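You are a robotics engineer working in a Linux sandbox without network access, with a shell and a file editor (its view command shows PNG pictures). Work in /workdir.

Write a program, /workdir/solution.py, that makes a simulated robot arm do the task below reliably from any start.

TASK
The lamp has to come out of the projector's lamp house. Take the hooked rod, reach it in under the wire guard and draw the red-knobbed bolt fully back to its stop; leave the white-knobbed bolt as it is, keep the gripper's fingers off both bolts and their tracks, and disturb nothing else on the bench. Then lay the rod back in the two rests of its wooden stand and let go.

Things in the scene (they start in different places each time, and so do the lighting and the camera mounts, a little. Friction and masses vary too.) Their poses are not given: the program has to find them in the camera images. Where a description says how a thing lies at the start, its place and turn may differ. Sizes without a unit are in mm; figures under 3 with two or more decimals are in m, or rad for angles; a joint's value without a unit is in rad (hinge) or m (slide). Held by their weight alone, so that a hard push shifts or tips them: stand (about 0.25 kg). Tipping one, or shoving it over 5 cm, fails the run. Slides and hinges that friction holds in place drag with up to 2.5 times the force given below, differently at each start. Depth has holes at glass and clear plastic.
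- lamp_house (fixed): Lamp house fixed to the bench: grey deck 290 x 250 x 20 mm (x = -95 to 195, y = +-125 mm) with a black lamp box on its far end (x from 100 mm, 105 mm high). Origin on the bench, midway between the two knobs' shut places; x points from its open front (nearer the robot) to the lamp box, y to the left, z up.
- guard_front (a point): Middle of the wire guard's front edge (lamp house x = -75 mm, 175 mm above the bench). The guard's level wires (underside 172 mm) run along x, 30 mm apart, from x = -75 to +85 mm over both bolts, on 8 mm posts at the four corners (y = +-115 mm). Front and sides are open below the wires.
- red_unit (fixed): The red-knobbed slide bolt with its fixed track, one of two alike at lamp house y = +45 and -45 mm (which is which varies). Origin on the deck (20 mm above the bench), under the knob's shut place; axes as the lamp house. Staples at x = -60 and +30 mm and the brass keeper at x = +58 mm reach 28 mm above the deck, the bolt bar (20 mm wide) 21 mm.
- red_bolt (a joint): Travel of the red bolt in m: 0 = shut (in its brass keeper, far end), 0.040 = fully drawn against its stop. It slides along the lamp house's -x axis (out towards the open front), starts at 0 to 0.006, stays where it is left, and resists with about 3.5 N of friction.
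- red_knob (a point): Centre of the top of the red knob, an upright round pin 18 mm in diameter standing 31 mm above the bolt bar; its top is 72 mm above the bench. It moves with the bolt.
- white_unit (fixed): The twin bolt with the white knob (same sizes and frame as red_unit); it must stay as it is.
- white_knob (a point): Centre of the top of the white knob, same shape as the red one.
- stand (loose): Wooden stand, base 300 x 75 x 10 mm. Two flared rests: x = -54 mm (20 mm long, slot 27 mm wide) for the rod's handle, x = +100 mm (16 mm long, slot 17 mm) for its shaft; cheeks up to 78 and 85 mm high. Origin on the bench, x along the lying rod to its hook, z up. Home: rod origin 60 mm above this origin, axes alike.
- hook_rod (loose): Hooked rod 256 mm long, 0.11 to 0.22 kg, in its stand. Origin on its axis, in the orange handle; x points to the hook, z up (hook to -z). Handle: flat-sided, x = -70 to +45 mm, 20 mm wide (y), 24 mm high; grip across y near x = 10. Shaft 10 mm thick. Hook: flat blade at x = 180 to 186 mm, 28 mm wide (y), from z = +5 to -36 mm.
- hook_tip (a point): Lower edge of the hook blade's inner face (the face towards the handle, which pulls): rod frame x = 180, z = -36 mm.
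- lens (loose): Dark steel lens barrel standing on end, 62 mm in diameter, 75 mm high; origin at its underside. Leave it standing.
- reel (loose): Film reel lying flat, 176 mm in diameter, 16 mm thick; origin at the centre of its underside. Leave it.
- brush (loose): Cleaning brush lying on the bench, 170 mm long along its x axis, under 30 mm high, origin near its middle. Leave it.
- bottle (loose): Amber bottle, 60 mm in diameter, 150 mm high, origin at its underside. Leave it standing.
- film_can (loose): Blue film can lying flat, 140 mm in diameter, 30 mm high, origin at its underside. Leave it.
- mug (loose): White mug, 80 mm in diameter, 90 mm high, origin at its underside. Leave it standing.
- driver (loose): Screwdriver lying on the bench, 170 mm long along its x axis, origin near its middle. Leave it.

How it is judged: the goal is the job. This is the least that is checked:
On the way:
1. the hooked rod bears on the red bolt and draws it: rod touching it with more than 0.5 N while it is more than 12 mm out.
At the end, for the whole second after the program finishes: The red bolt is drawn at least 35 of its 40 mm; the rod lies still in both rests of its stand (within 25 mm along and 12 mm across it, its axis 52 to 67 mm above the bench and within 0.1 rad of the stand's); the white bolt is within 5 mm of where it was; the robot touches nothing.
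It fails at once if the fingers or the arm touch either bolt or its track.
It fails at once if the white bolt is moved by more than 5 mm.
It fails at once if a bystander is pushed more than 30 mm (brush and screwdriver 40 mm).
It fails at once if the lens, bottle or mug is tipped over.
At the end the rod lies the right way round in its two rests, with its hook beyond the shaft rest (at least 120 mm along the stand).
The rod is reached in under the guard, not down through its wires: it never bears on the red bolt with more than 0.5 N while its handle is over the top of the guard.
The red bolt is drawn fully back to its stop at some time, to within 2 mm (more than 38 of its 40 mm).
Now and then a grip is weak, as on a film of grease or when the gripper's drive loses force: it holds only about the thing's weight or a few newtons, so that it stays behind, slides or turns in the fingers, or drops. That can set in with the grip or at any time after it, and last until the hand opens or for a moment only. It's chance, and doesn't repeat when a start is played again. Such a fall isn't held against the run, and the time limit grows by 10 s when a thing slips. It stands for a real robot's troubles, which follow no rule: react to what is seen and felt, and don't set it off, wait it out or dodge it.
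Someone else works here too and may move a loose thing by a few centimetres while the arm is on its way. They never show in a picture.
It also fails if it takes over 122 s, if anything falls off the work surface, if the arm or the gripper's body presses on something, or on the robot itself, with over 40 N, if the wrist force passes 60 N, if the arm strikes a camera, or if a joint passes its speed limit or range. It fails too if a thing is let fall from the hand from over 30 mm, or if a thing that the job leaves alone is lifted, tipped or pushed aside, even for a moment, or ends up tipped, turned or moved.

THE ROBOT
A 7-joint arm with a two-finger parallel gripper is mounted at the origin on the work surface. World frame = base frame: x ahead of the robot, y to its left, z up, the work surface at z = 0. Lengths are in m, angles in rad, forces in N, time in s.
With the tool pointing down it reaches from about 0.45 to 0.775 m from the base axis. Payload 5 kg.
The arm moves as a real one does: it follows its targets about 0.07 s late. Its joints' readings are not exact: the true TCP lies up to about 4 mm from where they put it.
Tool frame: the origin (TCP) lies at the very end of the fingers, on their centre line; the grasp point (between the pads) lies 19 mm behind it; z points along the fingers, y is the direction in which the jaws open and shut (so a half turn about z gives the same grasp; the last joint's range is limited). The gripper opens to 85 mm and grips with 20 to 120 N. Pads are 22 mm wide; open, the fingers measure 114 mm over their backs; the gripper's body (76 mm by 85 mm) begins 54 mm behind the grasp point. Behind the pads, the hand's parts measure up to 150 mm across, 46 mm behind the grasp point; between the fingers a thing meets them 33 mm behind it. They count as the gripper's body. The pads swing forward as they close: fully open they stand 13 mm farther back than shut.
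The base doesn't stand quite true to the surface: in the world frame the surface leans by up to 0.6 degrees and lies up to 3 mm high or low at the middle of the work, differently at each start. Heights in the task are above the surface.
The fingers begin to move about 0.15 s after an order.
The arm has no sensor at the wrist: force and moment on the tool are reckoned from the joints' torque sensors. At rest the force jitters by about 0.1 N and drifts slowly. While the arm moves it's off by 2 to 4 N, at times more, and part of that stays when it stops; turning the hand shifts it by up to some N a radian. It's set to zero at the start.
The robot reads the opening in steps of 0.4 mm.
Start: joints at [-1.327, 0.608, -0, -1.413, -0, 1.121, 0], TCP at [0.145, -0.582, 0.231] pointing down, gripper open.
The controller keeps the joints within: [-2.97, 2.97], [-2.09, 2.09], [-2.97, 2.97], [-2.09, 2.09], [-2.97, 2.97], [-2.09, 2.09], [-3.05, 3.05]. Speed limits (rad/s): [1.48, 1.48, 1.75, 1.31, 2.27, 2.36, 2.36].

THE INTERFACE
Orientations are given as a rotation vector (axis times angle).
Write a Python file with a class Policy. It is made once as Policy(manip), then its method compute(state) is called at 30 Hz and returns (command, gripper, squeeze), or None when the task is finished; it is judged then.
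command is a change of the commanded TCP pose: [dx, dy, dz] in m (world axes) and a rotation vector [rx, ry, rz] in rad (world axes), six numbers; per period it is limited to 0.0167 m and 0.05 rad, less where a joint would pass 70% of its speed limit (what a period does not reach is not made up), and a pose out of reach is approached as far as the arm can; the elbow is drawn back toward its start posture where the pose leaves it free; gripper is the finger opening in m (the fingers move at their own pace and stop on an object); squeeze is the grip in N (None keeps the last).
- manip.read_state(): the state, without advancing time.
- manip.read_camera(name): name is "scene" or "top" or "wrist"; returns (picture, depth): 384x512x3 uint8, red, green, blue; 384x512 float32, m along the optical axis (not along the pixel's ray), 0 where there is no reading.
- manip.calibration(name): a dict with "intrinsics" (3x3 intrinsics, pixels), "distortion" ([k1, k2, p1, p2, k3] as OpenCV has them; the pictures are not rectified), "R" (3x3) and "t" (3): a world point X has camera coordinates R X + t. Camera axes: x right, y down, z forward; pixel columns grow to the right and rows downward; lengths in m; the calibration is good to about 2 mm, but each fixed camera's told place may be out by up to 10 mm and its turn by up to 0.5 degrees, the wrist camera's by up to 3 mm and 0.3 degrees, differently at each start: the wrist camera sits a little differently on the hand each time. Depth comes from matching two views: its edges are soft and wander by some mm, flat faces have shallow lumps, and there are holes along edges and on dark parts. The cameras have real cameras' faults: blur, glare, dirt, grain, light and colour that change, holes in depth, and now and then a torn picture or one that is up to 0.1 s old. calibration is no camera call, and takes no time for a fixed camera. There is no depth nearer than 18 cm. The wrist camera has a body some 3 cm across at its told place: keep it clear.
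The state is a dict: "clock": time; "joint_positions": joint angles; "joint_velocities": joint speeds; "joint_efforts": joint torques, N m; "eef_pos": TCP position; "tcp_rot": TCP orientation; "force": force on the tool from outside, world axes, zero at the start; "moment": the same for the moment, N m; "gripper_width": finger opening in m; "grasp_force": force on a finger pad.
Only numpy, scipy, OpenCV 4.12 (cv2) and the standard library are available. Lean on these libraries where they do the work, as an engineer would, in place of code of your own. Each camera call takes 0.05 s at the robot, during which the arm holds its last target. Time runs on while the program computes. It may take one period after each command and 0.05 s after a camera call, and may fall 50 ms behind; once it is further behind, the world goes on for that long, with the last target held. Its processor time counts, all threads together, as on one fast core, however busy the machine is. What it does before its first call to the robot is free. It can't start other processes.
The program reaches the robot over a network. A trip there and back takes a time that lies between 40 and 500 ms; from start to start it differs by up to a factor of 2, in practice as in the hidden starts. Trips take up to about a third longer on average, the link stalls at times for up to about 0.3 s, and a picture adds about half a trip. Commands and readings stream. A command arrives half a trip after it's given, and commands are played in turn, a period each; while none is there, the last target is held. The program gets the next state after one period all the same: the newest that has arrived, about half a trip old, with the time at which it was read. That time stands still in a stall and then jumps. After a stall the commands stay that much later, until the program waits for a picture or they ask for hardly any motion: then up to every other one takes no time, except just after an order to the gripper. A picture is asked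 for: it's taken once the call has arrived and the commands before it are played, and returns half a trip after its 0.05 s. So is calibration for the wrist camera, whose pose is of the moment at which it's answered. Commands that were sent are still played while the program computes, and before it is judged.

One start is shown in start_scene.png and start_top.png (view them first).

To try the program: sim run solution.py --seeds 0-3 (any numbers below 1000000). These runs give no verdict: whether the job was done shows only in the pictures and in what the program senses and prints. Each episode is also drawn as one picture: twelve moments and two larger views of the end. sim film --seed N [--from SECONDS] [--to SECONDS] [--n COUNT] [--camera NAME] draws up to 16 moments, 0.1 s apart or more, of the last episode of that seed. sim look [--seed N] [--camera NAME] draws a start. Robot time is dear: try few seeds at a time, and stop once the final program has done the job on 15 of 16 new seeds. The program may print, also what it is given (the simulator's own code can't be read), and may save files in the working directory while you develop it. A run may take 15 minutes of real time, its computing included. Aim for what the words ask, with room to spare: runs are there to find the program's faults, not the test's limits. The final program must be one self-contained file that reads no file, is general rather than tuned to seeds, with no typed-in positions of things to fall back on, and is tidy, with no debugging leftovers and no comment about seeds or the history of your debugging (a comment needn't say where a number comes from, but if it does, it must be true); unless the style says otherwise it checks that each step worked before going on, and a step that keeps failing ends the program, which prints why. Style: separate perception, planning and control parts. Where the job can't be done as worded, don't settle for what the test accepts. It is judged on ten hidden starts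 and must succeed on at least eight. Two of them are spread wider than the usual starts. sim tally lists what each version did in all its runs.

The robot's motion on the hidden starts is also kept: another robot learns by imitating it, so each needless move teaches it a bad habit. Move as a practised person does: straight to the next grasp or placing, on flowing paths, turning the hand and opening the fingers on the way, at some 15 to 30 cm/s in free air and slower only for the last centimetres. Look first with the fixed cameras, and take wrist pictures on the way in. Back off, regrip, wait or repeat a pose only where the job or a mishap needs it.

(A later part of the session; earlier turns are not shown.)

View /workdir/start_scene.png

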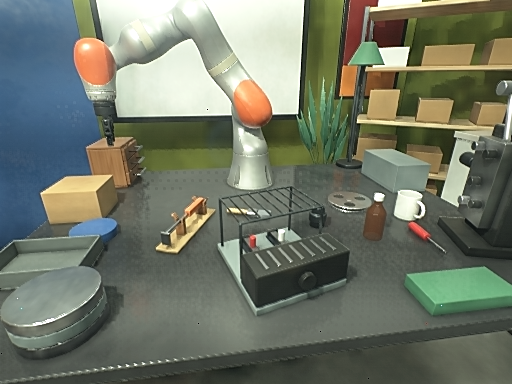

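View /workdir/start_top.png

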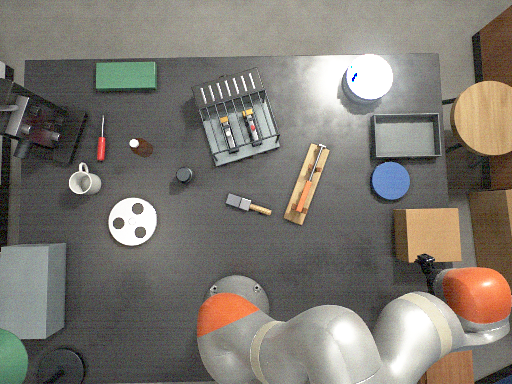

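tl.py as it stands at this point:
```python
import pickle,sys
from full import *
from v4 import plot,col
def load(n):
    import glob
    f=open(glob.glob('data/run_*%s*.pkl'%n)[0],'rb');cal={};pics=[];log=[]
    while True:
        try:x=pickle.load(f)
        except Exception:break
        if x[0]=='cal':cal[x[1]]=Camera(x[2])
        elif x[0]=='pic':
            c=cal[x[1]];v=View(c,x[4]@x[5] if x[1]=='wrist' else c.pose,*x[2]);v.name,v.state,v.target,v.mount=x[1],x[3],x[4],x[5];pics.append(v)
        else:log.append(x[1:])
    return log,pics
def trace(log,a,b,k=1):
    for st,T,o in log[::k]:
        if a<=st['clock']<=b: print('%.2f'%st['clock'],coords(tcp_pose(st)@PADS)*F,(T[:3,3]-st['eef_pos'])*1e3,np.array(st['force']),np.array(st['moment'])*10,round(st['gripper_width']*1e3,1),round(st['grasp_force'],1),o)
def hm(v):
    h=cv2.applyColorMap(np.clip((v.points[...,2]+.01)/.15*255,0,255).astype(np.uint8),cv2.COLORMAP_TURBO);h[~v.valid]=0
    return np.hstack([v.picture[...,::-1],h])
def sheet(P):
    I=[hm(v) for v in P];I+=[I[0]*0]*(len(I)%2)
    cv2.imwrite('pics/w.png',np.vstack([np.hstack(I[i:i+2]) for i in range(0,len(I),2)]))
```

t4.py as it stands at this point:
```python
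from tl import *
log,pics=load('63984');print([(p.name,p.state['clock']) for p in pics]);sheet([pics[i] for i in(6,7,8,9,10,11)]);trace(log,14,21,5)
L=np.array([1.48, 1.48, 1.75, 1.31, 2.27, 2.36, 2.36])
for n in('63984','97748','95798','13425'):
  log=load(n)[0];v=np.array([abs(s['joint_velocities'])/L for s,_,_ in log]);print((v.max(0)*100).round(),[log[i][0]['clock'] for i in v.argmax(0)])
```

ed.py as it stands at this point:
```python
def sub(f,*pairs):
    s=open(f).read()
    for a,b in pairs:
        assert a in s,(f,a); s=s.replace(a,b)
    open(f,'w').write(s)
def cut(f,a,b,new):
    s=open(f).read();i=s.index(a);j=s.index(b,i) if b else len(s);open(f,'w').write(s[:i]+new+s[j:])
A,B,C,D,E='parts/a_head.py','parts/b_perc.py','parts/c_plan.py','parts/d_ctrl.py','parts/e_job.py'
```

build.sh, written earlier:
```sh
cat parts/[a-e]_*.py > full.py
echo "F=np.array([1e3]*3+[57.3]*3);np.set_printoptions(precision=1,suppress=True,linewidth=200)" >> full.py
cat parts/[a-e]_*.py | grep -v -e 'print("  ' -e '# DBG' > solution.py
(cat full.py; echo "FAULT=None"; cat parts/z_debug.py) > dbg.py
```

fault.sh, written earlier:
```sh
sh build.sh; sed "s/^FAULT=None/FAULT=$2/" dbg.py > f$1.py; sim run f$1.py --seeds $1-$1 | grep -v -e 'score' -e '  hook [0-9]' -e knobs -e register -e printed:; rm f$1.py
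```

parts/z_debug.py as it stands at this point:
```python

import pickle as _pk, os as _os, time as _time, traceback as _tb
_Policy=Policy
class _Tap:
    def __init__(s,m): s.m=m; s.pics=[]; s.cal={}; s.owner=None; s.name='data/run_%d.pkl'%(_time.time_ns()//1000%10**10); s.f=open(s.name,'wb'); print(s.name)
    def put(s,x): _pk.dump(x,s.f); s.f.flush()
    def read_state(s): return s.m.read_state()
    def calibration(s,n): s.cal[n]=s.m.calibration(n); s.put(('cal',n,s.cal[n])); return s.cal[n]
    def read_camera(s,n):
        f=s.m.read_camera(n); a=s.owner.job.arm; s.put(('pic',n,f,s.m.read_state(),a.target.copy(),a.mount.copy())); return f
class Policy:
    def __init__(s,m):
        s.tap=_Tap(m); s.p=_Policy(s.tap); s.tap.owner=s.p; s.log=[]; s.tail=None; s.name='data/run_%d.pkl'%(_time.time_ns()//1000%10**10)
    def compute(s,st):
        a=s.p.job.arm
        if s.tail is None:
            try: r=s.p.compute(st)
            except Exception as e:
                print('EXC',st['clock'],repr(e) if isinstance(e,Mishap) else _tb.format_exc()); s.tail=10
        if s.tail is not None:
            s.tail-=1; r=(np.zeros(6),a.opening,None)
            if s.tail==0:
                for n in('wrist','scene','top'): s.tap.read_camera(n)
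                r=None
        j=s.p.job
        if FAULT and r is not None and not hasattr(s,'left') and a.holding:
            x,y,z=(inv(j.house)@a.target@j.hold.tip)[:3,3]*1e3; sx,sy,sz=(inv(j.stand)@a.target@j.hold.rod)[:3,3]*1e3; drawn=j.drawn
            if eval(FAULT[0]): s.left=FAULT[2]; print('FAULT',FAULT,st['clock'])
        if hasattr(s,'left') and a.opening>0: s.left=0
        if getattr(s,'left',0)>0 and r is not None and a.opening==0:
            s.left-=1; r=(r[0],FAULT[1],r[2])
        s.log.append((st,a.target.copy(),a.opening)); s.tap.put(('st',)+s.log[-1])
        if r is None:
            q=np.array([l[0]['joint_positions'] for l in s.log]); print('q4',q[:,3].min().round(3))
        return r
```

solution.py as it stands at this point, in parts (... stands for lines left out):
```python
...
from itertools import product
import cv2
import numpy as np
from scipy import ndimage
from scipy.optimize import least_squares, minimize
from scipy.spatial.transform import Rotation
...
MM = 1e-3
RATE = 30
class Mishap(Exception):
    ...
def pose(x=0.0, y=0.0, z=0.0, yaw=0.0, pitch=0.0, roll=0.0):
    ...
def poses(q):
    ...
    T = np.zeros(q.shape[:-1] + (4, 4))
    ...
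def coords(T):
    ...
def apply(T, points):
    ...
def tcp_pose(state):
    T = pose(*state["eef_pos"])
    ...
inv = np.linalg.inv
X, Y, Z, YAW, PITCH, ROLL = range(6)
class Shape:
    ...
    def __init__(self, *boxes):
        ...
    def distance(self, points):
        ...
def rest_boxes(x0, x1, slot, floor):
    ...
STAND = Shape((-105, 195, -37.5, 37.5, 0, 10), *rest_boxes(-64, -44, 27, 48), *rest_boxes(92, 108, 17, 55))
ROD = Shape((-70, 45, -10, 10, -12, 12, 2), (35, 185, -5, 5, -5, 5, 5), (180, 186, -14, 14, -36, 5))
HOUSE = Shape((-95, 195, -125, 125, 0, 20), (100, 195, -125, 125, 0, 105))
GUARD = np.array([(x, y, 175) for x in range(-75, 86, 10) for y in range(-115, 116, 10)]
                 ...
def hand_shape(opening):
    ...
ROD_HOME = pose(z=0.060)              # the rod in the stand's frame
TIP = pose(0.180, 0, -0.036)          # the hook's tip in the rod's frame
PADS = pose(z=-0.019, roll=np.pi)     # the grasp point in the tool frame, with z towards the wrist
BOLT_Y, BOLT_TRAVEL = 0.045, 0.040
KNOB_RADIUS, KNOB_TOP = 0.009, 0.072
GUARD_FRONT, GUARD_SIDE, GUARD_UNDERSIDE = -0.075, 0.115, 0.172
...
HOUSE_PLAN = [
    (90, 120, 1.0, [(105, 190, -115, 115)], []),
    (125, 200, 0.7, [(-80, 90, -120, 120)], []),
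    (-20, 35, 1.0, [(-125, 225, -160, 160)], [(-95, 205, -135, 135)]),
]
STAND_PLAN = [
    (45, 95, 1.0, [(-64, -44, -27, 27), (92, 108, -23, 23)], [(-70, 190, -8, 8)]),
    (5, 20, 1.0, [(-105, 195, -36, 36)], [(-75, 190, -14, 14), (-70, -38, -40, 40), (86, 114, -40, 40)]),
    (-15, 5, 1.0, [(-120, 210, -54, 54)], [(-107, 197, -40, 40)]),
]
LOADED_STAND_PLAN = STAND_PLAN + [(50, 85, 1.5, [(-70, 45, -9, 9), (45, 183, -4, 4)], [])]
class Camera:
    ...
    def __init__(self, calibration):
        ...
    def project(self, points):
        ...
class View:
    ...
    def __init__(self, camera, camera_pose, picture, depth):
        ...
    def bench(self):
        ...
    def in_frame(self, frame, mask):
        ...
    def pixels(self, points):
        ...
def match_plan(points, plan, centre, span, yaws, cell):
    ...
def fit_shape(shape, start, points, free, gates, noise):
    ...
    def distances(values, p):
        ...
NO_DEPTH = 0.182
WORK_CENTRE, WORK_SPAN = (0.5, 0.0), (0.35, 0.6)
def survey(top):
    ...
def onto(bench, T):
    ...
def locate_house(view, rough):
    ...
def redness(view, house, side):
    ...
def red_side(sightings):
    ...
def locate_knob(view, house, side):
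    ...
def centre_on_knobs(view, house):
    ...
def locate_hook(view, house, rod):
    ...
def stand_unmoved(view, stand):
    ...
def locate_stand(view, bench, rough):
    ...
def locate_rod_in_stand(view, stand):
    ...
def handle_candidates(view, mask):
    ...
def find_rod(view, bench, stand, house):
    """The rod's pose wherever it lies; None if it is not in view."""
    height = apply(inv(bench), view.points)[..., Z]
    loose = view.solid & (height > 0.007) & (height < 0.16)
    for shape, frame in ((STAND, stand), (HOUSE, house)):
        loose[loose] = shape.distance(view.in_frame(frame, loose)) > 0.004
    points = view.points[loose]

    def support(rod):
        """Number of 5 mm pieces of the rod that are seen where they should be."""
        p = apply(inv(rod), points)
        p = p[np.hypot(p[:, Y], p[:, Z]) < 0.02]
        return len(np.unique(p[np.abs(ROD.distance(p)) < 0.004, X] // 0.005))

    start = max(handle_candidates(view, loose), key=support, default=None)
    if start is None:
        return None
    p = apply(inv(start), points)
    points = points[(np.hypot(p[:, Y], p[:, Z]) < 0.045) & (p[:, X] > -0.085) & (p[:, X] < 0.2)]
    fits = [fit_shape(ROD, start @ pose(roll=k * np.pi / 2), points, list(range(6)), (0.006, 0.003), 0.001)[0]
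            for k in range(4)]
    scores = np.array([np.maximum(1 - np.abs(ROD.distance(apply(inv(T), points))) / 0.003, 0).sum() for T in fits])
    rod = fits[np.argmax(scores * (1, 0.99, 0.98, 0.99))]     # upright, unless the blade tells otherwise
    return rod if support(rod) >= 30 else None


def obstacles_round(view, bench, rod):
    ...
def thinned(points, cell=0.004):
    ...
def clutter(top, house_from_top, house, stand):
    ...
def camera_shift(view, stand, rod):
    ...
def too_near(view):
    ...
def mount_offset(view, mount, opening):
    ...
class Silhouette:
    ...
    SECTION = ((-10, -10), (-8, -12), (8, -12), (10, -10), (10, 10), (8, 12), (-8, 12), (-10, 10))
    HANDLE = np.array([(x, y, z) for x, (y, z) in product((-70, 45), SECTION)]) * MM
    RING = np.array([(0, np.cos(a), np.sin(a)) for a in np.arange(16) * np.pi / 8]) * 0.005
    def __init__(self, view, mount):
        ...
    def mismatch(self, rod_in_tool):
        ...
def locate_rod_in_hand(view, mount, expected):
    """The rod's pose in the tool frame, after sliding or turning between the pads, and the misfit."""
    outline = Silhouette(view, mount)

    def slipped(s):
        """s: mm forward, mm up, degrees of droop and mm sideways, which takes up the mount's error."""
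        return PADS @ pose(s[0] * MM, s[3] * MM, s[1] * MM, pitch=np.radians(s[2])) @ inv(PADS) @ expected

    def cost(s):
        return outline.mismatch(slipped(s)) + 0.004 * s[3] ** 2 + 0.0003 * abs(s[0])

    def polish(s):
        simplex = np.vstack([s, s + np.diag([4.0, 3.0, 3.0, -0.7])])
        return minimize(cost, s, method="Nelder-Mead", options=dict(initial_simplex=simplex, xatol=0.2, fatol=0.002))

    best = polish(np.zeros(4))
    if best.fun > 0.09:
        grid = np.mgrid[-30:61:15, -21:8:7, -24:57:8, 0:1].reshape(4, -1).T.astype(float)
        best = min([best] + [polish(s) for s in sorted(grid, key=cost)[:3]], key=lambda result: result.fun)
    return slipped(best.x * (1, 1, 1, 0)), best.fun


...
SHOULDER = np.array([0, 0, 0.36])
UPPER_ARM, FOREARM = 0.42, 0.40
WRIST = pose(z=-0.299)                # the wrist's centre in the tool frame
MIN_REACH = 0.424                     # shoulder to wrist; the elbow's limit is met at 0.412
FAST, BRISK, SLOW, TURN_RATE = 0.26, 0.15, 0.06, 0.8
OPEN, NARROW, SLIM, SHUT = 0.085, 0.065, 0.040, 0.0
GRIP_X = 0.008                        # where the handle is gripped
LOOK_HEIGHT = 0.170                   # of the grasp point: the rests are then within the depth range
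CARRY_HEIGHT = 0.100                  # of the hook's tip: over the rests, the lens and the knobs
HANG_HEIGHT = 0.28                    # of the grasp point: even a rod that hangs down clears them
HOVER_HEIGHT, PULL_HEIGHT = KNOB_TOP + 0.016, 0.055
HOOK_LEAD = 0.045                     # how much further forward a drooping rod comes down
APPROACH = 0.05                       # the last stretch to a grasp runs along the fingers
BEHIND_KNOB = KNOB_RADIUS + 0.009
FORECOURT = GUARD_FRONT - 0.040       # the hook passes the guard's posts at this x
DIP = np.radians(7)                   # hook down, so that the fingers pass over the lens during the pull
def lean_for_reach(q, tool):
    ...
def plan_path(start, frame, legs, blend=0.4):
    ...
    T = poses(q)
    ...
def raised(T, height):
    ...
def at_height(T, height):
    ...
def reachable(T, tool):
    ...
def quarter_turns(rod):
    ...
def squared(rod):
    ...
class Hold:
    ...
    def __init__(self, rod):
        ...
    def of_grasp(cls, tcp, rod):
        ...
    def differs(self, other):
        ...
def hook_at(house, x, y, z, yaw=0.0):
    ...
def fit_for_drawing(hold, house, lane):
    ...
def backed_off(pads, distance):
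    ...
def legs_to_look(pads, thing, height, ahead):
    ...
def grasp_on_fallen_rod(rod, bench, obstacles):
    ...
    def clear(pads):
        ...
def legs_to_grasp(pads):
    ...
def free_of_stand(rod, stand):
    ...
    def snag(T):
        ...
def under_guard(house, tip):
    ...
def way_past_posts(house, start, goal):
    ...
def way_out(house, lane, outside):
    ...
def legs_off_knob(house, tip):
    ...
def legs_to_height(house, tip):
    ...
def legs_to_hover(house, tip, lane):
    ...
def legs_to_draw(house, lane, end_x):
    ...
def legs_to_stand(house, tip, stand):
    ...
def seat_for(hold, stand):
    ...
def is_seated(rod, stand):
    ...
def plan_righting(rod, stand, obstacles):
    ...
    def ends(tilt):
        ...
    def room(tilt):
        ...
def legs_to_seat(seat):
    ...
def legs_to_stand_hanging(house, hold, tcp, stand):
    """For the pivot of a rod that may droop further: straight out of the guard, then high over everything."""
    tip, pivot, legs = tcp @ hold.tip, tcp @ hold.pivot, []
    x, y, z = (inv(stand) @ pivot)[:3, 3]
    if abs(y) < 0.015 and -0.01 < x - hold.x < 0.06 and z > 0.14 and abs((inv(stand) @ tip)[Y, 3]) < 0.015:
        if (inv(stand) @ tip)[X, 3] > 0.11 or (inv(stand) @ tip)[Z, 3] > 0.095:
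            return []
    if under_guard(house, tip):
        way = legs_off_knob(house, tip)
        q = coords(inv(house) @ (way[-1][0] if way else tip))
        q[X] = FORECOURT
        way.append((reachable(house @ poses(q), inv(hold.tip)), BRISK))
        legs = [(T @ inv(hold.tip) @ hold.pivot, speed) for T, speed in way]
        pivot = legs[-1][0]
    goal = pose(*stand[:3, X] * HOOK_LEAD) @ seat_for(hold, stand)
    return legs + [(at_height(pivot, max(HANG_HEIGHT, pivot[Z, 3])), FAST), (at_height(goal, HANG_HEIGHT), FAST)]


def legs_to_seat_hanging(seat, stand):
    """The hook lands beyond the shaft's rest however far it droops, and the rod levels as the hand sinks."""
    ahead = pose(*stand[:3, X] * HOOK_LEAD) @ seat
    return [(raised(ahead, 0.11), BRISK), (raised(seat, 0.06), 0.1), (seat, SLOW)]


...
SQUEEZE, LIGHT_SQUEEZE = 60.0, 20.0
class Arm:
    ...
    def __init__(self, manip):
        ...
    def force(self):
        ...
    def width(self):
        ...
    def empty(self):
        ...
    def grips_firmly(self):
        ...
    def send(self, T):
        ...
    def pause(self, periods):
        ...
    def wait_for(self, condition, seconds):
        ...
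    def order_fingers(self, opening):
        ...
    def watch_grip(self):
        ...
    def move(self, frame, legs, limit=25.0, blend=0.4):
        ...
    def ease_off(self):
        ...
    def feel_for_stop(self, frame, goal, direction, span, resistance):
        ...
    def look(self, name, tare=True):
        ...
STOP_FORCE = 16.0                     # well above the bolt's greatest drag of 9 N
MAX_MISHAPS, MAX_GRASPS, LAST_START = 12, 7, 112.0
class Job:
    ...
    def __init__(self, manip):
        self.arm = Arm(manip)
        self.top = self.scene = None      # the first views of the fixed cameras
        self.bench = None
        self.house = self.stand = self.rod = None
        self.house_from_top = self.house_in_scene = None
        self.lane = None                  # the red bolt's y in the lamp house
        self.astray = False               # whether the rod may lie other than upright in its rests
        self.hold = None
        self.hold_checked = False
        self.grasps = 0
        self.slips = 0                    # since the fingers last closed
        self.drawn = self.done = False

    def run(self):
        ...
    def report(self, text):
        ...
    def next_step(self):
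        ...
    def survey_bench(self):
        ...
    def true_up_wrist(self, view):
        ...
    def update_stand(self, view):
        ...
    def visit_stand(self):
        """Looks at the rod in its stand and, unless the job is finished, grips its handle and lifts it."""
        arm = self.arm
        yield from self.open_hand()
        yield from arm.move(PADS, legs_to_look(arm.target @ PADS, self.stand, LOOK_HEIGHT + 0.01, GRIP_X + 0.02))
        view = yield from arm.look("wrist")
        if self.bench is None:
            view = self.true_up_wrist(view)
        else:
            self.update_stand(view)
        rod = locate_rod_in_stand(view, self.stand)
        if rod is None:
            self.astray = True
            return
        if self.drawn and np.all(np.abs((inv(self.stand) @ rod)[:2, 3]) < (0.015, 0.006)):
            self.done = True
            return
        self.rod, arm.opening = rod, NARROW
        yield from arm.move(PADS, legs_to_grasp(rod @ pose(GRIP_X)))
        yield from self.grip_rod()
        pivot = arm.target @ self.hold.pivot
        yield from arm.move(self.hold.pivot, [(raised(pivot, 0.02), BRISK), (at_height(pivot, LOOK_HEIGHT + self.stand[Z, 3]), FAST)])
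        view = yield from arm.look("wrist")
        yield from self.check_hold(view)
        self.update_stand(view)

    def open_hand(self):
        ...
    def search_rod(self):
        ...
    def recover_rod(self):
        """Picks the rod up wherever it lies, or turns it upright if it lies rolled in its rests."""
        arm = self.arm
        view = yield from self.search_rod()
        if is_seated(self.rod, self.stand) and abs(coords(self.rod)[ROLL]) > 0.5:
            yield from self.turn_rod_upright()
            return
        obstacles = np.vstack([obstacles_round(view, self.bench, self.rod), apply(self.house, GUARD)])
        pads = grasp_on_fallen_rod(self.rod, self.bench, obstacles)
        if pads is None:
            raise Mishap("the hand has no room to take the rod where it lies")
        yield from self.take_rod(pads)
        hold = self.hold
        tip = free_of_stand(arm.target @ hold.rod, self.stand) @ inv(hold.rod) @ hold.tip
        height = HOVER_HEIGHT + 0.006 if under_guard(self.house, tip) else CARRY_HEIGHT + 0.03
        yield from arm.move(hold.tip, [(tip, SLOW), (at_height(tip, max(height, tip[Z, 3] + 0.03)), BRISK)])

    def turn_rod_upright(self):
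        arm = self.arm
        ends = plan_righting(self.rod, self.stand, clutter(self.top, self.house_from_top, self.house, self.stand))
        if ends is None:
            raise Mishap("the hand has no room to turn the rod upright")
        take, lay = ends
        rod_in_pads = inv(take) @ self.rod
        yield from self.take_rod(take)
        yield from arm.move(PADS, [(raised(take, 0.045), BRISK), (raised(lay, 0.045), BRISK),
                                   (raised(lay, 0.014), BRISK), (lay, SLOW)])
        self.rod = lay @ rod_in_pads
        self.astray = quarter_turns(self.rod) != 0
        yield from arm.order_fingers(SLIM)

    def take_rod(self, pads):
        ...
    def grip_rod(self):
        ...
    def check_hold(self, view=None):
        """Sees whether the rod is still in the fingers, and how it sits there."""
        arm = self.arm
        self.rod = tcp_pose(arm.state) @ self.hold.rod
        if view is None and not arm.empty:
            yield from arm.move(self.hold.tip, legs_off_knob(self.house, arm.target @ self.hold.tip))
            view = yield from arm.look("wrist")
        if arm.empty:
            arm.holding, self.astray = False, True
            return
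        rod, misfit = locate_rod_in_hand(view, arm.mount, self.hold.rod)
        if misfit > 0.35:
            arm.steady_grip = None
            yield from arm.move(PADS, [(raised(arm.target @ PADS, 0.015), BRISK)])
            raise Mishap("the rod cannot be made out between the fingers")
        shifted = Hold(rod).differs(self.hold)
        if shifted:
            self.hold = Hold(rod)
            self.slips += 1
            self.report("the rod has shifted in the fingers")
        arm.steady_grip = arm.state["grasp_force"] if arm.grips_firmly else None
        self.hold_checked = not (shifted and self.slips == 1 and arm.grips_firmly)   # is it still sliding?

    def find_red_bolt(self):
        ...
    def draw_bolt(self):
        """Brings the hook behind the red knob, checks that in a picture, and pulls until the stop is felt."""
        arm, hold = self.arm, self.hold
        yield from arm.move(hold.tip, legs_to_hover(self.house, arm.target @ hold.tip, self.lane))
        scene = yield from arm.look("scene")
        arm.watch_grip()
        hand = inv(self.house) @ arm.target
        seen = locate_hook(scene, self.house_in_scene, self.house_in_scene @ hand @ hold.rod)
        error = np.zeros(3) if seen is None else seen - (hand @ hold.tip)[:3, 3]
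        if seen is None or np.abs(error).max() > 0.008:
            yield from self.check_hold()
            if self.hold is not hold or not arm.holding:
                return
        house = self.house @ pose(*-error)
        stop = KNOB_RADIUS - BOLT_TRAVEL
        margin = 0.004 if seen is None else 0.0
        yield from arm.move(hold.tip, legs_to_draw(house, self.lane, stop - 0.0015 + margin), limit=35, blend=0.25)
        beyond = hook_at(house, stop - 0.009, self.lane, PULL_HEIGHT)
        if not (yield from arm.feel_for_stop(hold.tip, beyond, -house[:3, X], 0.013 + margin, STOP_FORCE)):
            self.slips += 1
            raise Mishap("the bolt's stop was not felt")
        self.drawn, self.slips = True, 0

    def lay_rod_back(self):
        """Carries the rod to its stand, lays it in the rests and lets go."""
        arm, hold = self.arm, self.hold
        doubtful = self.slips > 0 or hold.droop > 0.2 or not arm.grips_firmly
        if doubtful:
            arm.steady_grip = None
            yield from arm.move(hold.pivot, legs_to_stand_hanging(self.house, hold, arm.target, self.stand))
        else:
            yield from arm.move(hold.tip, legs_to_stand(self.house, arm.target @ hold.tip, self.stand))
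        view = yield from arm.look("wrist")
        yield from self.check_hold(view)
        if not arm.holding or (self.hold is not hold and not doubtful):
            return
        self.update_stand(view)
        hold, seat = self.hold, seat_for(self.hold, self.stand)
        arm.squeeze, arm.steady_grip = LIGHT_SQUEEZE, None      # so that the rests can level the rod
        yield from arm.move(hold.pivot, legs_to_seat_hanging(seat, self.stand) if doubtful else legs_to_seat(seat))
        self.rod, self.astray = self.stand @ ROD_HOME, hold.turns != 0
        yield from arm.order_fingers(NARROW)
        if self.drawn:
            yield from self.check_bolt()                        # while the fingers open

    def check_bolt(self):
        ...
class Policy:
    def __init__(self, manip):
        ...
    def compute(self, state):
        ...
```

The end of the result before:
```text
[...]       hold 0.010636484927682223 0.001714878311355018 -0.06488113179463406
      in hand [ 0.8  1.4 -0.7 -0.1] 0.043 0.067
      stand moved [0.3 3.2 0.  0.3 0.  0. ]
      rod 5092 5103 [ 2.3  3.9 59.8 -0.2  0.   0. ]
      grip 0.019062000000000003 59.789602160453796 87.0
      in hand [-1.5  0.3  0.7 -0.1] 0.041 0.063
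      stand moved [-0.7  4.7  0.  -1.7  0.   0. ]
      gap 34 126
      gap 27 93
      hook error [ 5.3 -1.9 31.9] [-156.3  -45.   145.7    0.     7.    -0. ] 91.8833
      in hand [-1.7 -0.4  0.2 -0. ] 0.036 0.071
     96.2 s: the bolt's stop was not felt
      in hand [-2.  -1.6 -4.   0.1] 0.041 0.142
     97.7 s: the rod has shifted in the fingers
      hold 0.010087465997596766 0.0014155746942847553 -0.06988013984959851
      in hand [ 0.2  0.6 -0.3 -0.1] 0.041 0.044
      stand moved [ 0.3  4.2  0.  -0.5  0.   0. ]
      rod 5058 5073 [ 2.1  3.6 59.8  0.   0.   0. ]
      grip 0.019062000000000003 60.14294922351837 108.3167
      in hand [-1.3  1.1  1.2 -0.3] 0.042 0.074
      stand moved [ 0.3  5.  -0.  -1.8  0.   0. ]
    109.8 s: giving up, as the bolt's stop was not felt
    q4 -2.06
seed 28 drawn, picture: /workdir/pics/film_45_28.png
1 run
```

```bash
cd /workdir; cat > t4.py <<'E'
from tl import *
log,pics=load('103100984');trace(log,13.8,17,3)
log,pics=load('194823888');print([(i,p.name,p.state['clock']) for i,p in enumerate(pics)])
E
python3 t4.py
```

View /workdir/pics/film_43_25.png

```text
13.90 [ 428.5 -110.3  154.9   11.9    7.     0. ] [0.9 0.2 0.4] [-0.7  0.7 -1.8] [-0.6 -2.6 -0.3] 19.8 4.9 0.0
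13.97 [ 428.5 -110.4  154.9   11.9    7.1    0. ] [3.6 0.7 2.8] [-1.   0.7 -1.9] [-0.6 -2.6 -0.2] 19.8 4.9 0.0
14.10 [ 428.5 -110.4  154.9   11.9    7.1    0. ] [ 6.   1.2 10.6] [-0.9  0.6 -1.7] [-0.6 -2.7 -0.2] 19.8 4.9 0.0
14.19 [ 428.6 -110.4  154.9   11.9    7.     0. ] [ 3.9  0.9 21.2] [-0.9  0.7 -1.7] [-0.5 -2.6 -0.3] 19.8 4.9 0.0
14.28 [ 428.6 -110.3  154.9   11.9    7.1    0. ] [-5.3 -1.1 27.2] [-1.1  0.6 -1.8] [-0.8 -2.6 -0.4] 19.8 4.9 0.0
14.39 [ 429.5 -110.1  155.3   11.9    7.1    0. ] [-20.1  -4.3  28.4] [-1.6  0.7 -1.7] [-1.2 -2.7 -0.5] 19.8 4.8 0.0
14.49 [ 432.1 -109.5  158.1   11.9    7.1    0. ] [-37.3  -7.9  26.5] [-1.7 -0.  -2.4] [-0.8 -4.  -1. ] 19.8 4.8 0.0
14.61 [ 434.3 -109.1  167.6   11.9    7.1    0. ] [-54.2 -11.5  17.8] [-1.4 -0.  -1.3] [-0.  -5.8 -1.9] 19.8 4.8 0.0
14.68 [ 432.4 -109.5  175.3   11.9    7.1    0. ] [-66.6 -14.   11.7] [0.7 0.1 0.2] [-0.2 -3.3 -0.6] 19.8 4.8 0.0
14.78 [ 423.8 -111.4  181.7   11.9    7.3   -0. ] [-68.4 -14.4  13.4] [1.5 1.4 0. ] [-2.  -1.7  0.7] 19.8 4.8 0.0
14.89 [ 409.1 -114.5  183.7   11.9    7.6    0. ] [-57.2 -12.   31. ] [ 1.1  1.3 -0.5] [-2.1 -0.6  0.8] 19.8 4.8 0.0
14.99 [ 394.4 -117.6  184.5   11.9    7.9    0. ] [-42.8  -9.   55.7] [0.1 0.7 0.1] [-2.1 -2.1  0.4] 19.8 4.8 0.0
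15.09 [ 379.9 -120.6  185.4   11.9    8.2    0. ] [-26.6  -6.8  79. ] [ 0.6  1.1 -0.3] [-2.3 -0.9  1. ] 19.8 4.8 0.0
15.20 [ 364.8 -123.8  187.7   11.9    8.6    0. ] [-2.2 -9.1 91.7] [-2.1  0.4 -2.4] [-1.5 -2.9 -0.4] 19.8 4.8 0.0
15.30 [ 355.3 -125.7  197.3   11.9    8.8    0. ] [ 25.9 -18.2  85.9] [-2.   1.3 -3.4] [-3.1 -2.   0.3] 19.8 4.8 0.0
15.40 [ 352.3 -126.3  212.5   11.9    8.8    0. ] [ 50.7 -30.6  70.8] [-1.2 -1.1 -4.4] [ 0.6 -3.  -0.8] 19.8 4.8 0.0
15.44 [ 351.9 -126.4  221.8   11.9    8.9    0. ] [ 73.  -43.6  61.5] [-1.1 -0.2 -3.5] [ 0.  -2.9 -0.5] 19.8 4.8 0.0
15.61 [ 353.6 -127.5  262.9   11.6    8.6   -0. ] [ 93.  -55.8  20.4] [-2.4  1.1  0.1] [ 0.2 -2.2 -0.7] 19.8 4.9 0.0
15.69 [ 360.2 -131.5  276.7   10.3    8.    -0. ] [108.  -65.2   6.6] [-2.1  1.5  3. ] [-0.2 -1.3 -0.4] 19.8 4.9 0.0
15.82 [ 381.4 -144.7  283.3    6.2    5.9   -0. ] [108.  -65.6   0.2] [-2.6  1.6 -0.8] [-1.7 -3.2 -1.1] 19.8 4.9 0.0
[(0, 'top', 0.6833), (1, 'wrist', 3.3417), (2, 'scene', 5.15), (3, 'wrist', 7.6833), (4, 'wrist', 11.625), (5, 'scene', 15.1583), (6, 'wrist', 18.6417), (7, 'wrist', 22.825), (8, 'wrist', 24.875), (9, 'wrist', 25.2833), (10, 'wrist', 27.925), (11, 'wrist', 33.2917), (12, 'wrist', 42.625), (13, 'wrist', 46.025), (14, 'scene', 49.5167), (15, 'wrist', 49.9417), (16, 'wrist', 55.4167), (17, 'wrist', 59.275), (18, 'wrist', 64.1917), (19, 'wrist', 67.4083), (20, 'scene', 70.9583), (21, 'wrist', 71.425), (22, 'wrist', 76.575), (23, 'wrist', 80.3083), (24, 'wrist', 85.2333), (25, 'wrist', 88.425), (26, 'scene', 91.8833), (27, 'wrist', 92.3417), (28, 'wrist', 97.7167), (29, 'wrist', 101.4083), (30, 'wrist', 106.325), (31, 'wrist', 109.7667)]
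```

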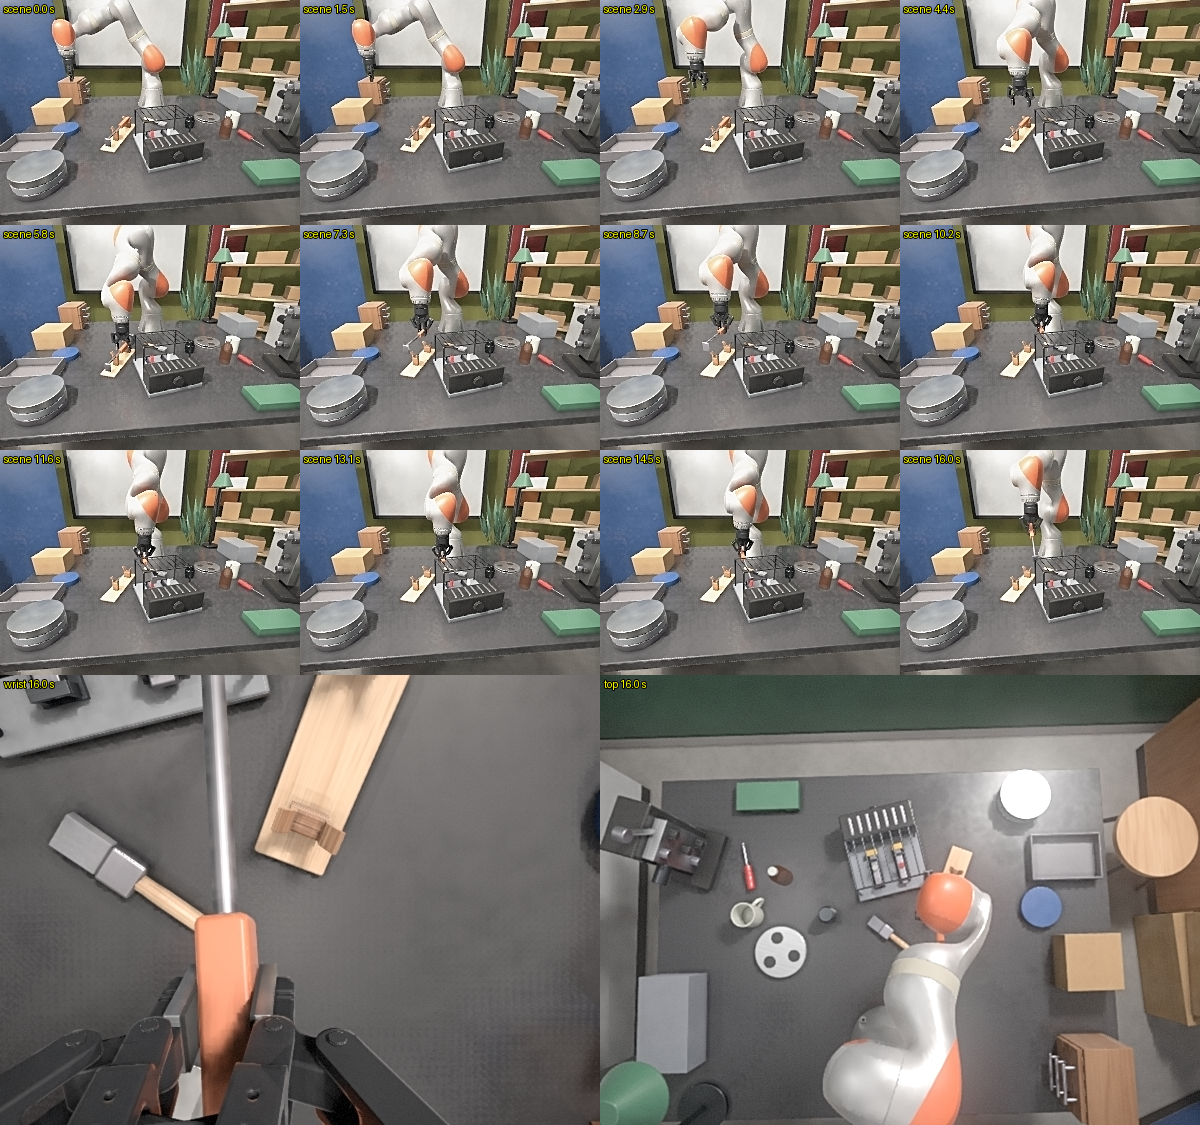

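```bash
cd /workdir; python3 - <<'E'
from ed import *
cut(C,'        pivot = legs[-1][0]\n','def legs_to_seat_hanging','''        tip, pivot = way[-1][0], legs[-1][0]
    goal = at_height(pose(*stand[:3, X] * HOOK_LEAD) @ seat_for(hold, stand), HANG_HEIGHT)
    legs.append((at_height(pivot, max(HANG_HEIGHT, pivot[Z, 3])), FAST))
    for corner in way_past_posts(house, tip, goal @ inv(hold.pivot) @ hold.tip):
        x, y, _, yaw, _, _ = coords(corner @ inv(hold.tip) @ hold.pivot)
        legs.append((pose(x, y, HANG_HEIGHT, yaw, coords(goal)[PITCH]), FAST))
    return legs + [(goal, FAST)]


''')
sub(B,('''    scores = np.array([np.maximum(1 - np.abs(ROD.distance(apply(inv(T), points))) / 0.003, 0).sum() for T in fits])
''','''    rim = view.points[view.valid & ~view.solid]       # the blade is so thin that it is nearly all edge
    p = apply(inv(fits[0]), rim)
    rim = rim[(np.abs(p[:, X] - 0.183) < 0.012) & (np.hypot(p[:, Y], p[:, Z]) < 0.045)]
    points = np.vstack([points, rim, rim])
    scores = np.array([np.maximum(1 - np.abs(ROD.distance(apply(inv(T), points))) / 0.003, 0).sum() for T in fits])
'''),('''    outline = Silhouette(view, mount)
''','''    outline = Silhouette(view, mount)
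    if np.count_nonzero(outline.seen > 127) < 150:
        return None, 1.0
'''),("and the misfit.\"\"\"","and the misfit.\n\n    The pose is None if nothing is there.\n    \"\"\""))
sub(E,('''        if arm.empty:
            arm.holding, self.astray = False, True
            return
        rod, misfit = locate_rod_in_hand(view, arm.mount, self.hold.rod)
''','''        rod, misfit = (None, 1.0) if arm.empty else locate_rod_in_hand(view, arm.mount, self.hold.rod)
        if rod is None:
            arm.holding, arm.steady_grip, self.astray = False, None, True
            return
'''),
('''        if is_seated(self.rod, self.stand) and abs(coords(self.rod)[ROLL]) > 0.5:
            yield from self.turn_rod_upright()
            return
''','''        if is_seated(self.rod, self.stand):
            self.astray = abs(coords(self.rod)[ROLL]) > 0.35
            if self.astray:
                yield from self.turn_rod_upright()
                return
            if self.missed_in_stand < 2:
                return
'''),("            self.astray = True\n            return\n","            self.astray = True\n            self.missed_in_stand += 1\n            return\n"),
("        self.astray = quarter_turns(self.rod) != 0\n",""),("hold.turns != 0\n","doubtful or hold.turns != 0\n"),
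("        self.grasps = 0\n","        self.grasps = self.missed_in_stand = 0\n"),
('''                return
        house = self.house @''','''                return
            if np.abs(error).max() > 0.02:
                self.slips += 2
                raise Mishap("the hook is not where the hand should have it")
        house = self.house @'''))
E
sh build.sh; cat > t4.py <<'E'
from tl import *
for n,ks in(('194823888',(3,6,11)),('81187',(5,6)),('19069',(-1,)),('96414',(-1,)),('31852',(-4,-3)),('92299',(5,6)),('63984',(9,))):
  log,pics=load(n);h,s=survey(pics[0]);b=pics[1].bench();s=locate_stand(pics[1],b,s);r=locate_rod_in_stand(pics[1],s)
  hs=centre_on_knobs(pics[2],locate_house(pics[2],h));h=onto(b,camera_shift(pics[2],s,r)@hs)
  for k in ks:
    f=find_rod(pics[k],b,s,h);print(n,k,f is not None and coords(f)*F)
sheet([load('194823888')[1][k] for k in (6,11)])
E
python3 t4.py | grep -v -e score -e knobs -e regis -e '  rod'
```

View /workdir/pics/w.png

```text
  rolls [2302.8 2086.8 2153.6 2077.6] 2976 53 53
194823888 3 [ 313.4 -298.2   61.5  -14.    -0.7    0.5]
  rolls [1729.7 2044.1 1771.6 1906.8] 5477 50 51
194823888 6 [492.8  76.9  20.8 -11.8  -6.4  97.1]
  rolls [2089.1 2526.1 2059.  2302.8] 3303 49 53
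194823888 11 [ 320.5 -300.6   60.3  -13.7   -1.4   88.7]
  rolls [1992.9 2439.4 2058.9 2084.5] 3595 52 52
81187 5 [ 368.4 -114.3   15.   -13.6   -1.2   91. ]
  rolls [1154.6 1370.6 1185.4 1185. ] 2150 52 52
81187 6 [ 367.2 -113.2   15.1  -13.9   -1.2   88.9]
  rolls [1714.8 1483.1 1581.7 1551.7] 4635 47 46
19069 -1 [488.1 186.6  27.5 -30.7  -9.9  -0.3]
  rolls [2380.5 2886.8 2439.5 2457.2] 3790 47 48
96414 -1 [ 469.  -210.2   60.6  -11.3   11.4  127. ]
  rolls [1273.8 1616.3 1338.2 1427.1] 4242 43 41
31852 -4 [460.7 102.3  21.   -3.2  -5.1  91.1]
  rolls [1930.3 2226.4 1977.3 2152.9] 4888 50 50
31852 -3 [461.4 104.   20.7  -4.9  -5.1  89.3]
  rolls [1941.2 1633.7 1717.1 1622.7] 4192 48 48
92299 5 [373.8  39.4  36.  -16.3 -15.1   0.9]
  rolls [1037.5  885.4  923.9  864.3] 2452 50 50
92299 6 [373.3  41.2  36.6 -17.3 -15.1   1.2]
  rolls [2207.9 1958.2 2054.7 1982.1] 3770 51 53
63984 9 [ 548.7 -233.8   63.4  -30.7   -2.6    1.2]
```

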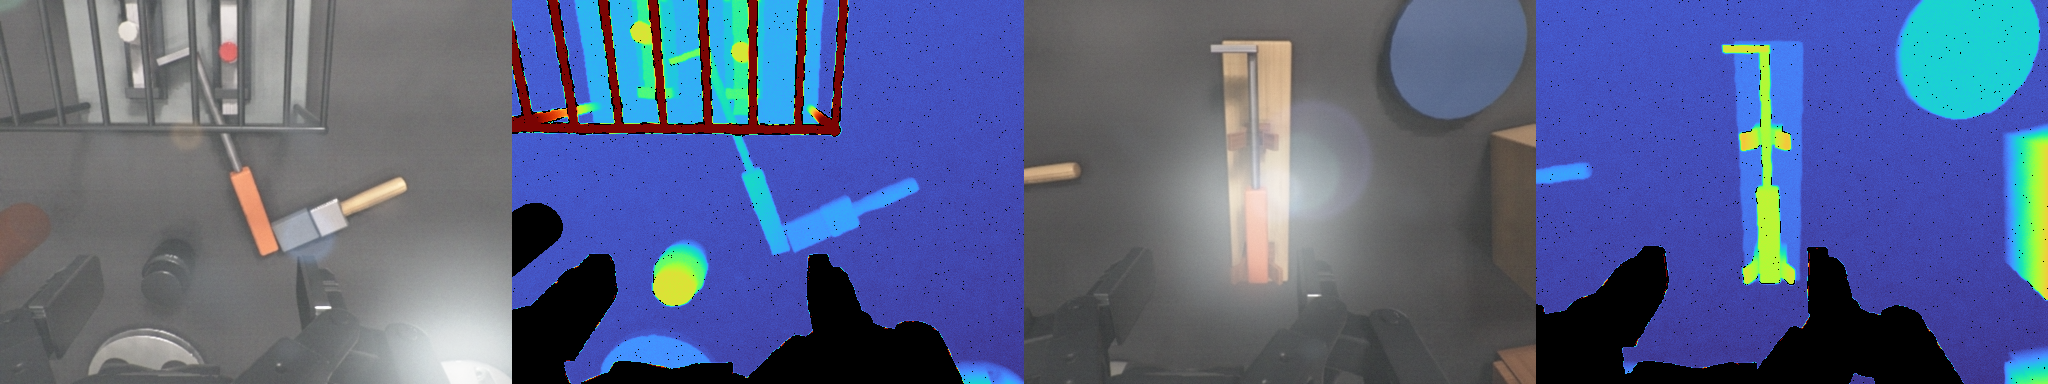

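```bash
cd /workdir; python3 - <<'E'
from ed import *
sub(E,("            arm.holding, arm.steady_grip, self.astray = False, None, True\n","            arm.holding, arm.steady_grip = False, None\n            self.astray, self.scene = True, None                # the fall may have shifted the stand\n"))
sub('parts/z_debug.py',("        j=s.p.job\n","""        j=s.p.job
        if FAULT and len(FAULT)>3:
            if not hasattr(s,'p1') and not hasattr(_Policy,'x'): s.p1=1
            if j.drawn and not hasattr(s,'p2'): s.p2=1; j.stand=j.stand@pose(*FAULT[4]); print('STAND FAULT')
"""),("_Policy=Policy\n","""_Policy=Policy
if FAULT and len(FAULT)>3:
    _survey=survey
    def survey(t): h,s=_survey(t); return h,s@pose(*FAULT[3])
"""))
E
sh build.sh && { sh fault.sh 25 "('z<60 and x<0 and abs(y)<60',.0199,900)"; sh fault.sh 28 "('z<60 and x<-10 and abs(y)<60',.03,10)"; sh fault.sh 29 "('0',0,0,(-.04,.035,0,.15),(-.03,.04,0,-.15))"; sh fault.sh 30 "('0',0,0,(.04,-.035,0,-.15),(.04,-.03,0,.15))"; }
```

```text
seed 25: ran (41.87 s, 1.51 s of it while the program computed)
  peaks (forces smoothed over 0.04 s; joint_speed as a share of its limit): {'wrist_N': 21.62, 'joint_speed': 0.61}
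    data/run_400164834.pkl
      stand [ 481.4 -217.7    4.2  -22.6    0.    -0. ]
      rod 5299 5309 [-1.7  0.3 59.5  0.1  0.   0. ]
      grip 0.019062000000000003 58.35175931453705 6.2667
      in hand [-1.   0.5  0.1 -0.4] 0.046 0.066
      house [605.  -26.9   4.1  11.8   0.    0. ] from top [ 8.3 17.1 12.7 -9.1 -0.7  0.1] -0.045
      gap 34 126
      gap 27 93
      hook error [-0.1 -0.5 -2.3] [-156.3  -45.   145.7   -0.     7.    -0. ] 10.975
    FAULT ('z<60 and x<0 and abs(y)<60', 0.0199, 900) 11.65
     12.3 s: the grip faltered
      in hand [ 0.4 -4.4 10.   0.4] 0.046 0.421
     13.8 s: the rod has shifted in the fingers
      hold 0.006833750076022492 0.004249476409897602 0.17492268408867528
      in hand [ 0.9 -0.7 14.9  0. ] 0.055 0.48
     17.2 s: the rod has shifted in the fingers
      hold 0.00568391199206524 0.004530475422266719 0.4345153428525079
      stand moved [-1.6  2.3  0.   0.3  0.   0. ]
      rolls [2285.9 2036.9 2109.6 2028.1] 2937 52 52
      found [ 481.4 -214.    64.1  -21.8    0.1    0.9] [-159.3 -157.9   59.9  -33.6    0.1    0.9] [ 0.1  1.1 59.9  0.5  0.1  0.9]
      stand moved [ 1.4 -2.3  0.  -0.   0.  -0. ]
      rod 5253 5264 [-0.7  3.8 59.4 -0.2  0.   0. ]
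      grip 0.019062000000000003 58.39767515659332 27.25
      in hand [-2.  -2.2 -1.   0. ] 0.042 0.06
      gap 34 126
      gap 27 93
      hook error [ 0.3 -0.8 -1.2] [-156.3  -45.   145.7   -0.     7.    -0. ] 31.4833
      stop 17.6 -0.9 33.975
      in hand [-1.7  0.4  0.5 -0.1] 0.047 0.062
      knob [-39.9 -45.1]
      stand moved [-0.3  2.   0.  -0.2  0.   0. ]
      rod 5294 5301 [-0.1 -0.4 59.4 -0.1  0.   0. ]
     40.2 s: the red bolt is drawn and the rod is back in its stand
    q4 -2.052
seed 25 drawn, picture: /workdir/pics/film_46_25.png
1 run
seed 28: ran (64.13 s, 2.06 s of it while the program computed)
  peaks (forces smoothed over 0.04 s; joint_speed as a share of its limit): {'wrist_N': 22.76, 'joint_speed': 0.7}
    data/run_446193074.pkl
      stand [ 318.6 -302.8    1.8  -13.4   -0.7   -0. ]
      rod 5112 5124 [-5.9 -0.4 59.8  0.2  0.   0. ]
      grip 0.019415 58.33434462547302 5.2833
      in hand [-1.5  0.4 -0.  -0.2] 0.04 0.055
      house [689.9  32.7   5.3 -31.1  -0.7   0.2] from top [13.2 -6.1 -0.2 -1.8 -0.5 -0.1] -0.045
      gap 34 126
      gap 27 93
      hook error [-0.2 -1.2 -2.1] [-156.3  -45.   145.7    0.     7.    -0. ] 10.25
    FAULT ('z<60 and x<-10 and abs(y)<60', 0.03, 10) 11.05
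     11.6 s: the grip faltered
     12.0 s: the rod has left the fingers
      rolls [1791.7 1946.  1829.5 2317.6] 3701 50 50
      found [510.7 115.9  34.  -37.  -18.2 -88.9] [-196.1  -21.1   31.2   -5.9  -17.6  -89.2] [ 89.9 451.8  31.2 -23.5 -17.6 -89.2]
      grasp [ 8. -0.  0. -0.  0. -0.]
      grip 0.023298 58.624305725097656 16.2583
      rolls [1840.8 1905.6 1893.8 2279.3] 4032 50 50
      found [513.6 120.8  34.  -37.5 -18.2 -90.2] [-196.1  -15.4   31.1   -6.4  -17.5  -90.5] [ 91.5 457.3  31.1 -24.  -17.5 -90.5]
      grasp [ 8. -0.  0. -0.  0. -0.]
      grip 0.023298 59.240416288375854 23.0
      in hand [-2.4 -2.9  6.1 -0. ] 0.271 0.507
     24.2 s: the rod has shifted in the fingers
      hold 0.010104604828495695 0.0031823849213905796 0.10673564526181845
      in hand [-0.9 -2.8 -0.4  0.4] 0.043 0.047
      in hand [ 0.1  0.3 -0.3 -0.1] 0.048 0.049
      rolls [2228.6 2364.7 2313.2 2627.7] 3452 52 53
      found [ 318.9 -301.9   60.2  -13.5   -1.5  -89.3] [-144.4 -477.9   58.4   17.6   -0.7  -89.3] [  0.8   0.9  58.4  -0.   -0.7 -89.3]
      tilt [-39.6  49.6] 0.02773751967169089
      grip 0.008119000000000001 58.473840951919556 38.225
      stand moved [ 0.9  8.2 -0.   0.5  0.   0. ]
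      rolls [2272.8 2043.  2126.8 2033.3] 2916 52 53
      found [ 321.4 -296.9   61.5  -13.1   -0.7    4. ] [-144.9 -472.2   59.7   17.9   -0.     4. ] [ 1.1 -1.8 59.7 -0.2 -0.   4. ]
      stand moved [-0.9 -4.7  0.  -0.5  0.   0. ]
      rod 5074 5082 [ 1.2  0.2 59.7 -0.6  0.   0. ]
      grip 0.019062000000000003 60.20212769508362 48.4417
      in hand [-1.8  0.5  0.9 -0.1] 0.044 0.062
      gap 34 126
      gap 27 93
      hook error [ 0.1 -2.  -0.8] [-156.3  -45.   145.7    0.     7.    -0. ] 53.2833
      stop 18.9 -2.4 56.075
      in hand [-2.1 -0.4  0.1 -0.1] 0.042 0.059
      knob [-39.8 -45.3]
      stand moved [ 0.4  2.1  0.  -0.7  0.   0. ]
      rod 5069 5078 [-0.6  2.3 59.9  0.4  0.   0. ]
     62.5 s: the red bolt is drawn and the rod is back in its stand
    q4 -2.062
seed 28 drawn, picture: /workdir/pics/film_47_28.png
1 run
seed 29: stopped at 16.77 s: the force at the wrist passed 60 N (16.77 s, 0.78 s of it while the program computed)
  peaks (forces smoothed over 0.04 s; joint_speed as a share of its limit): {'wrist_N': 60.1, 'joint_speed': 0.46}
    data/run_525382985.pkl
      stand [ 444.6 -212.7    5.9  -28.6   -0.5   -0.3]
      rod 5275 5286 [ 5.  -0.6 59.8  0.6  0.   0. ]
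      grip 0.019062000000000003 58.296491503715515 5.8583
      in hand [-0.3  0.1  0.3 -0.3] 0.043 0.063
      house [647.3 -44.2   5.4 -11.1  -0.4  -0.4] from top [ 2.7 -3.4 14.7 -0.4 -0.5  0.2] -0.045
      gap 34 126
      gap 27 93
      hook error [ 1.  -0.1 -0.9] [-156.3  -45.   145.7    0.     7.     0. ] 10.175
      stop 16.8 -1.6 12.7667
    STAND FAULT
      in hand [-0.2  0.2 -0.  -0.4] 0.042 0.064
      stand moved [ 36.3 -33.9  -0.    8.1   0.    0. ]
seed 29 drawn, picture: /workdir/pics/film_48_29.png
1 run
seed 30: ran (20.19 s, 1.02 s of it while the program computed)
  peaks (forces smoothed over 0.04 s; joint_speed as a share of its limit): {'wrist_N': 20.25, 'joint_speed': 0.57}
    data/run_545254537.pkl
      stand [ 426.2 -325.1    1.3  -16.4   -0.9    0. ]
      rod 5789 5799 [ 4.3 -0.3 59.5 -0.   0.   0. ]
      grip 0.019062000000000003 58.9214301109314 5.45
      in hand [-2.2  0.1  0.1 -0.7] 0.046 0.13
      stand moved [-0.7  0.4  0.  -0.6  0.   0. ]
      house [ 652.7 -106.6    3.8    1.3   -0.9   -0.3] from top [ 9.  -0.8  9.5 -0.9 -0.5  0.1] 0.045
      gap 34 126
      gap 27 93
      hook error [-1.4 -0.3 -2.6] [-156.3   45.   145.7   -0.     7.     0. ] 9.9333
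      stop 16.0 -2.4 12.6333
    STAND FAULT
      in hand [-2.2  0.1  1.  -0.4] 0.047 0.126
      stand moved [-35.1  35.4  -0.   -8.5   0.    0. ]
      knob [-39.2  43.1]
      rod 5127 5139 [-0.7  1.2 59.5 -0.4  0.   0. ]
     18.7 s: the red bolt is drawn and the rod is back in its stand
    q4 -2.031
seed 30 drawn, picture: /workdir/pics/film_49_30.png
1 run
```

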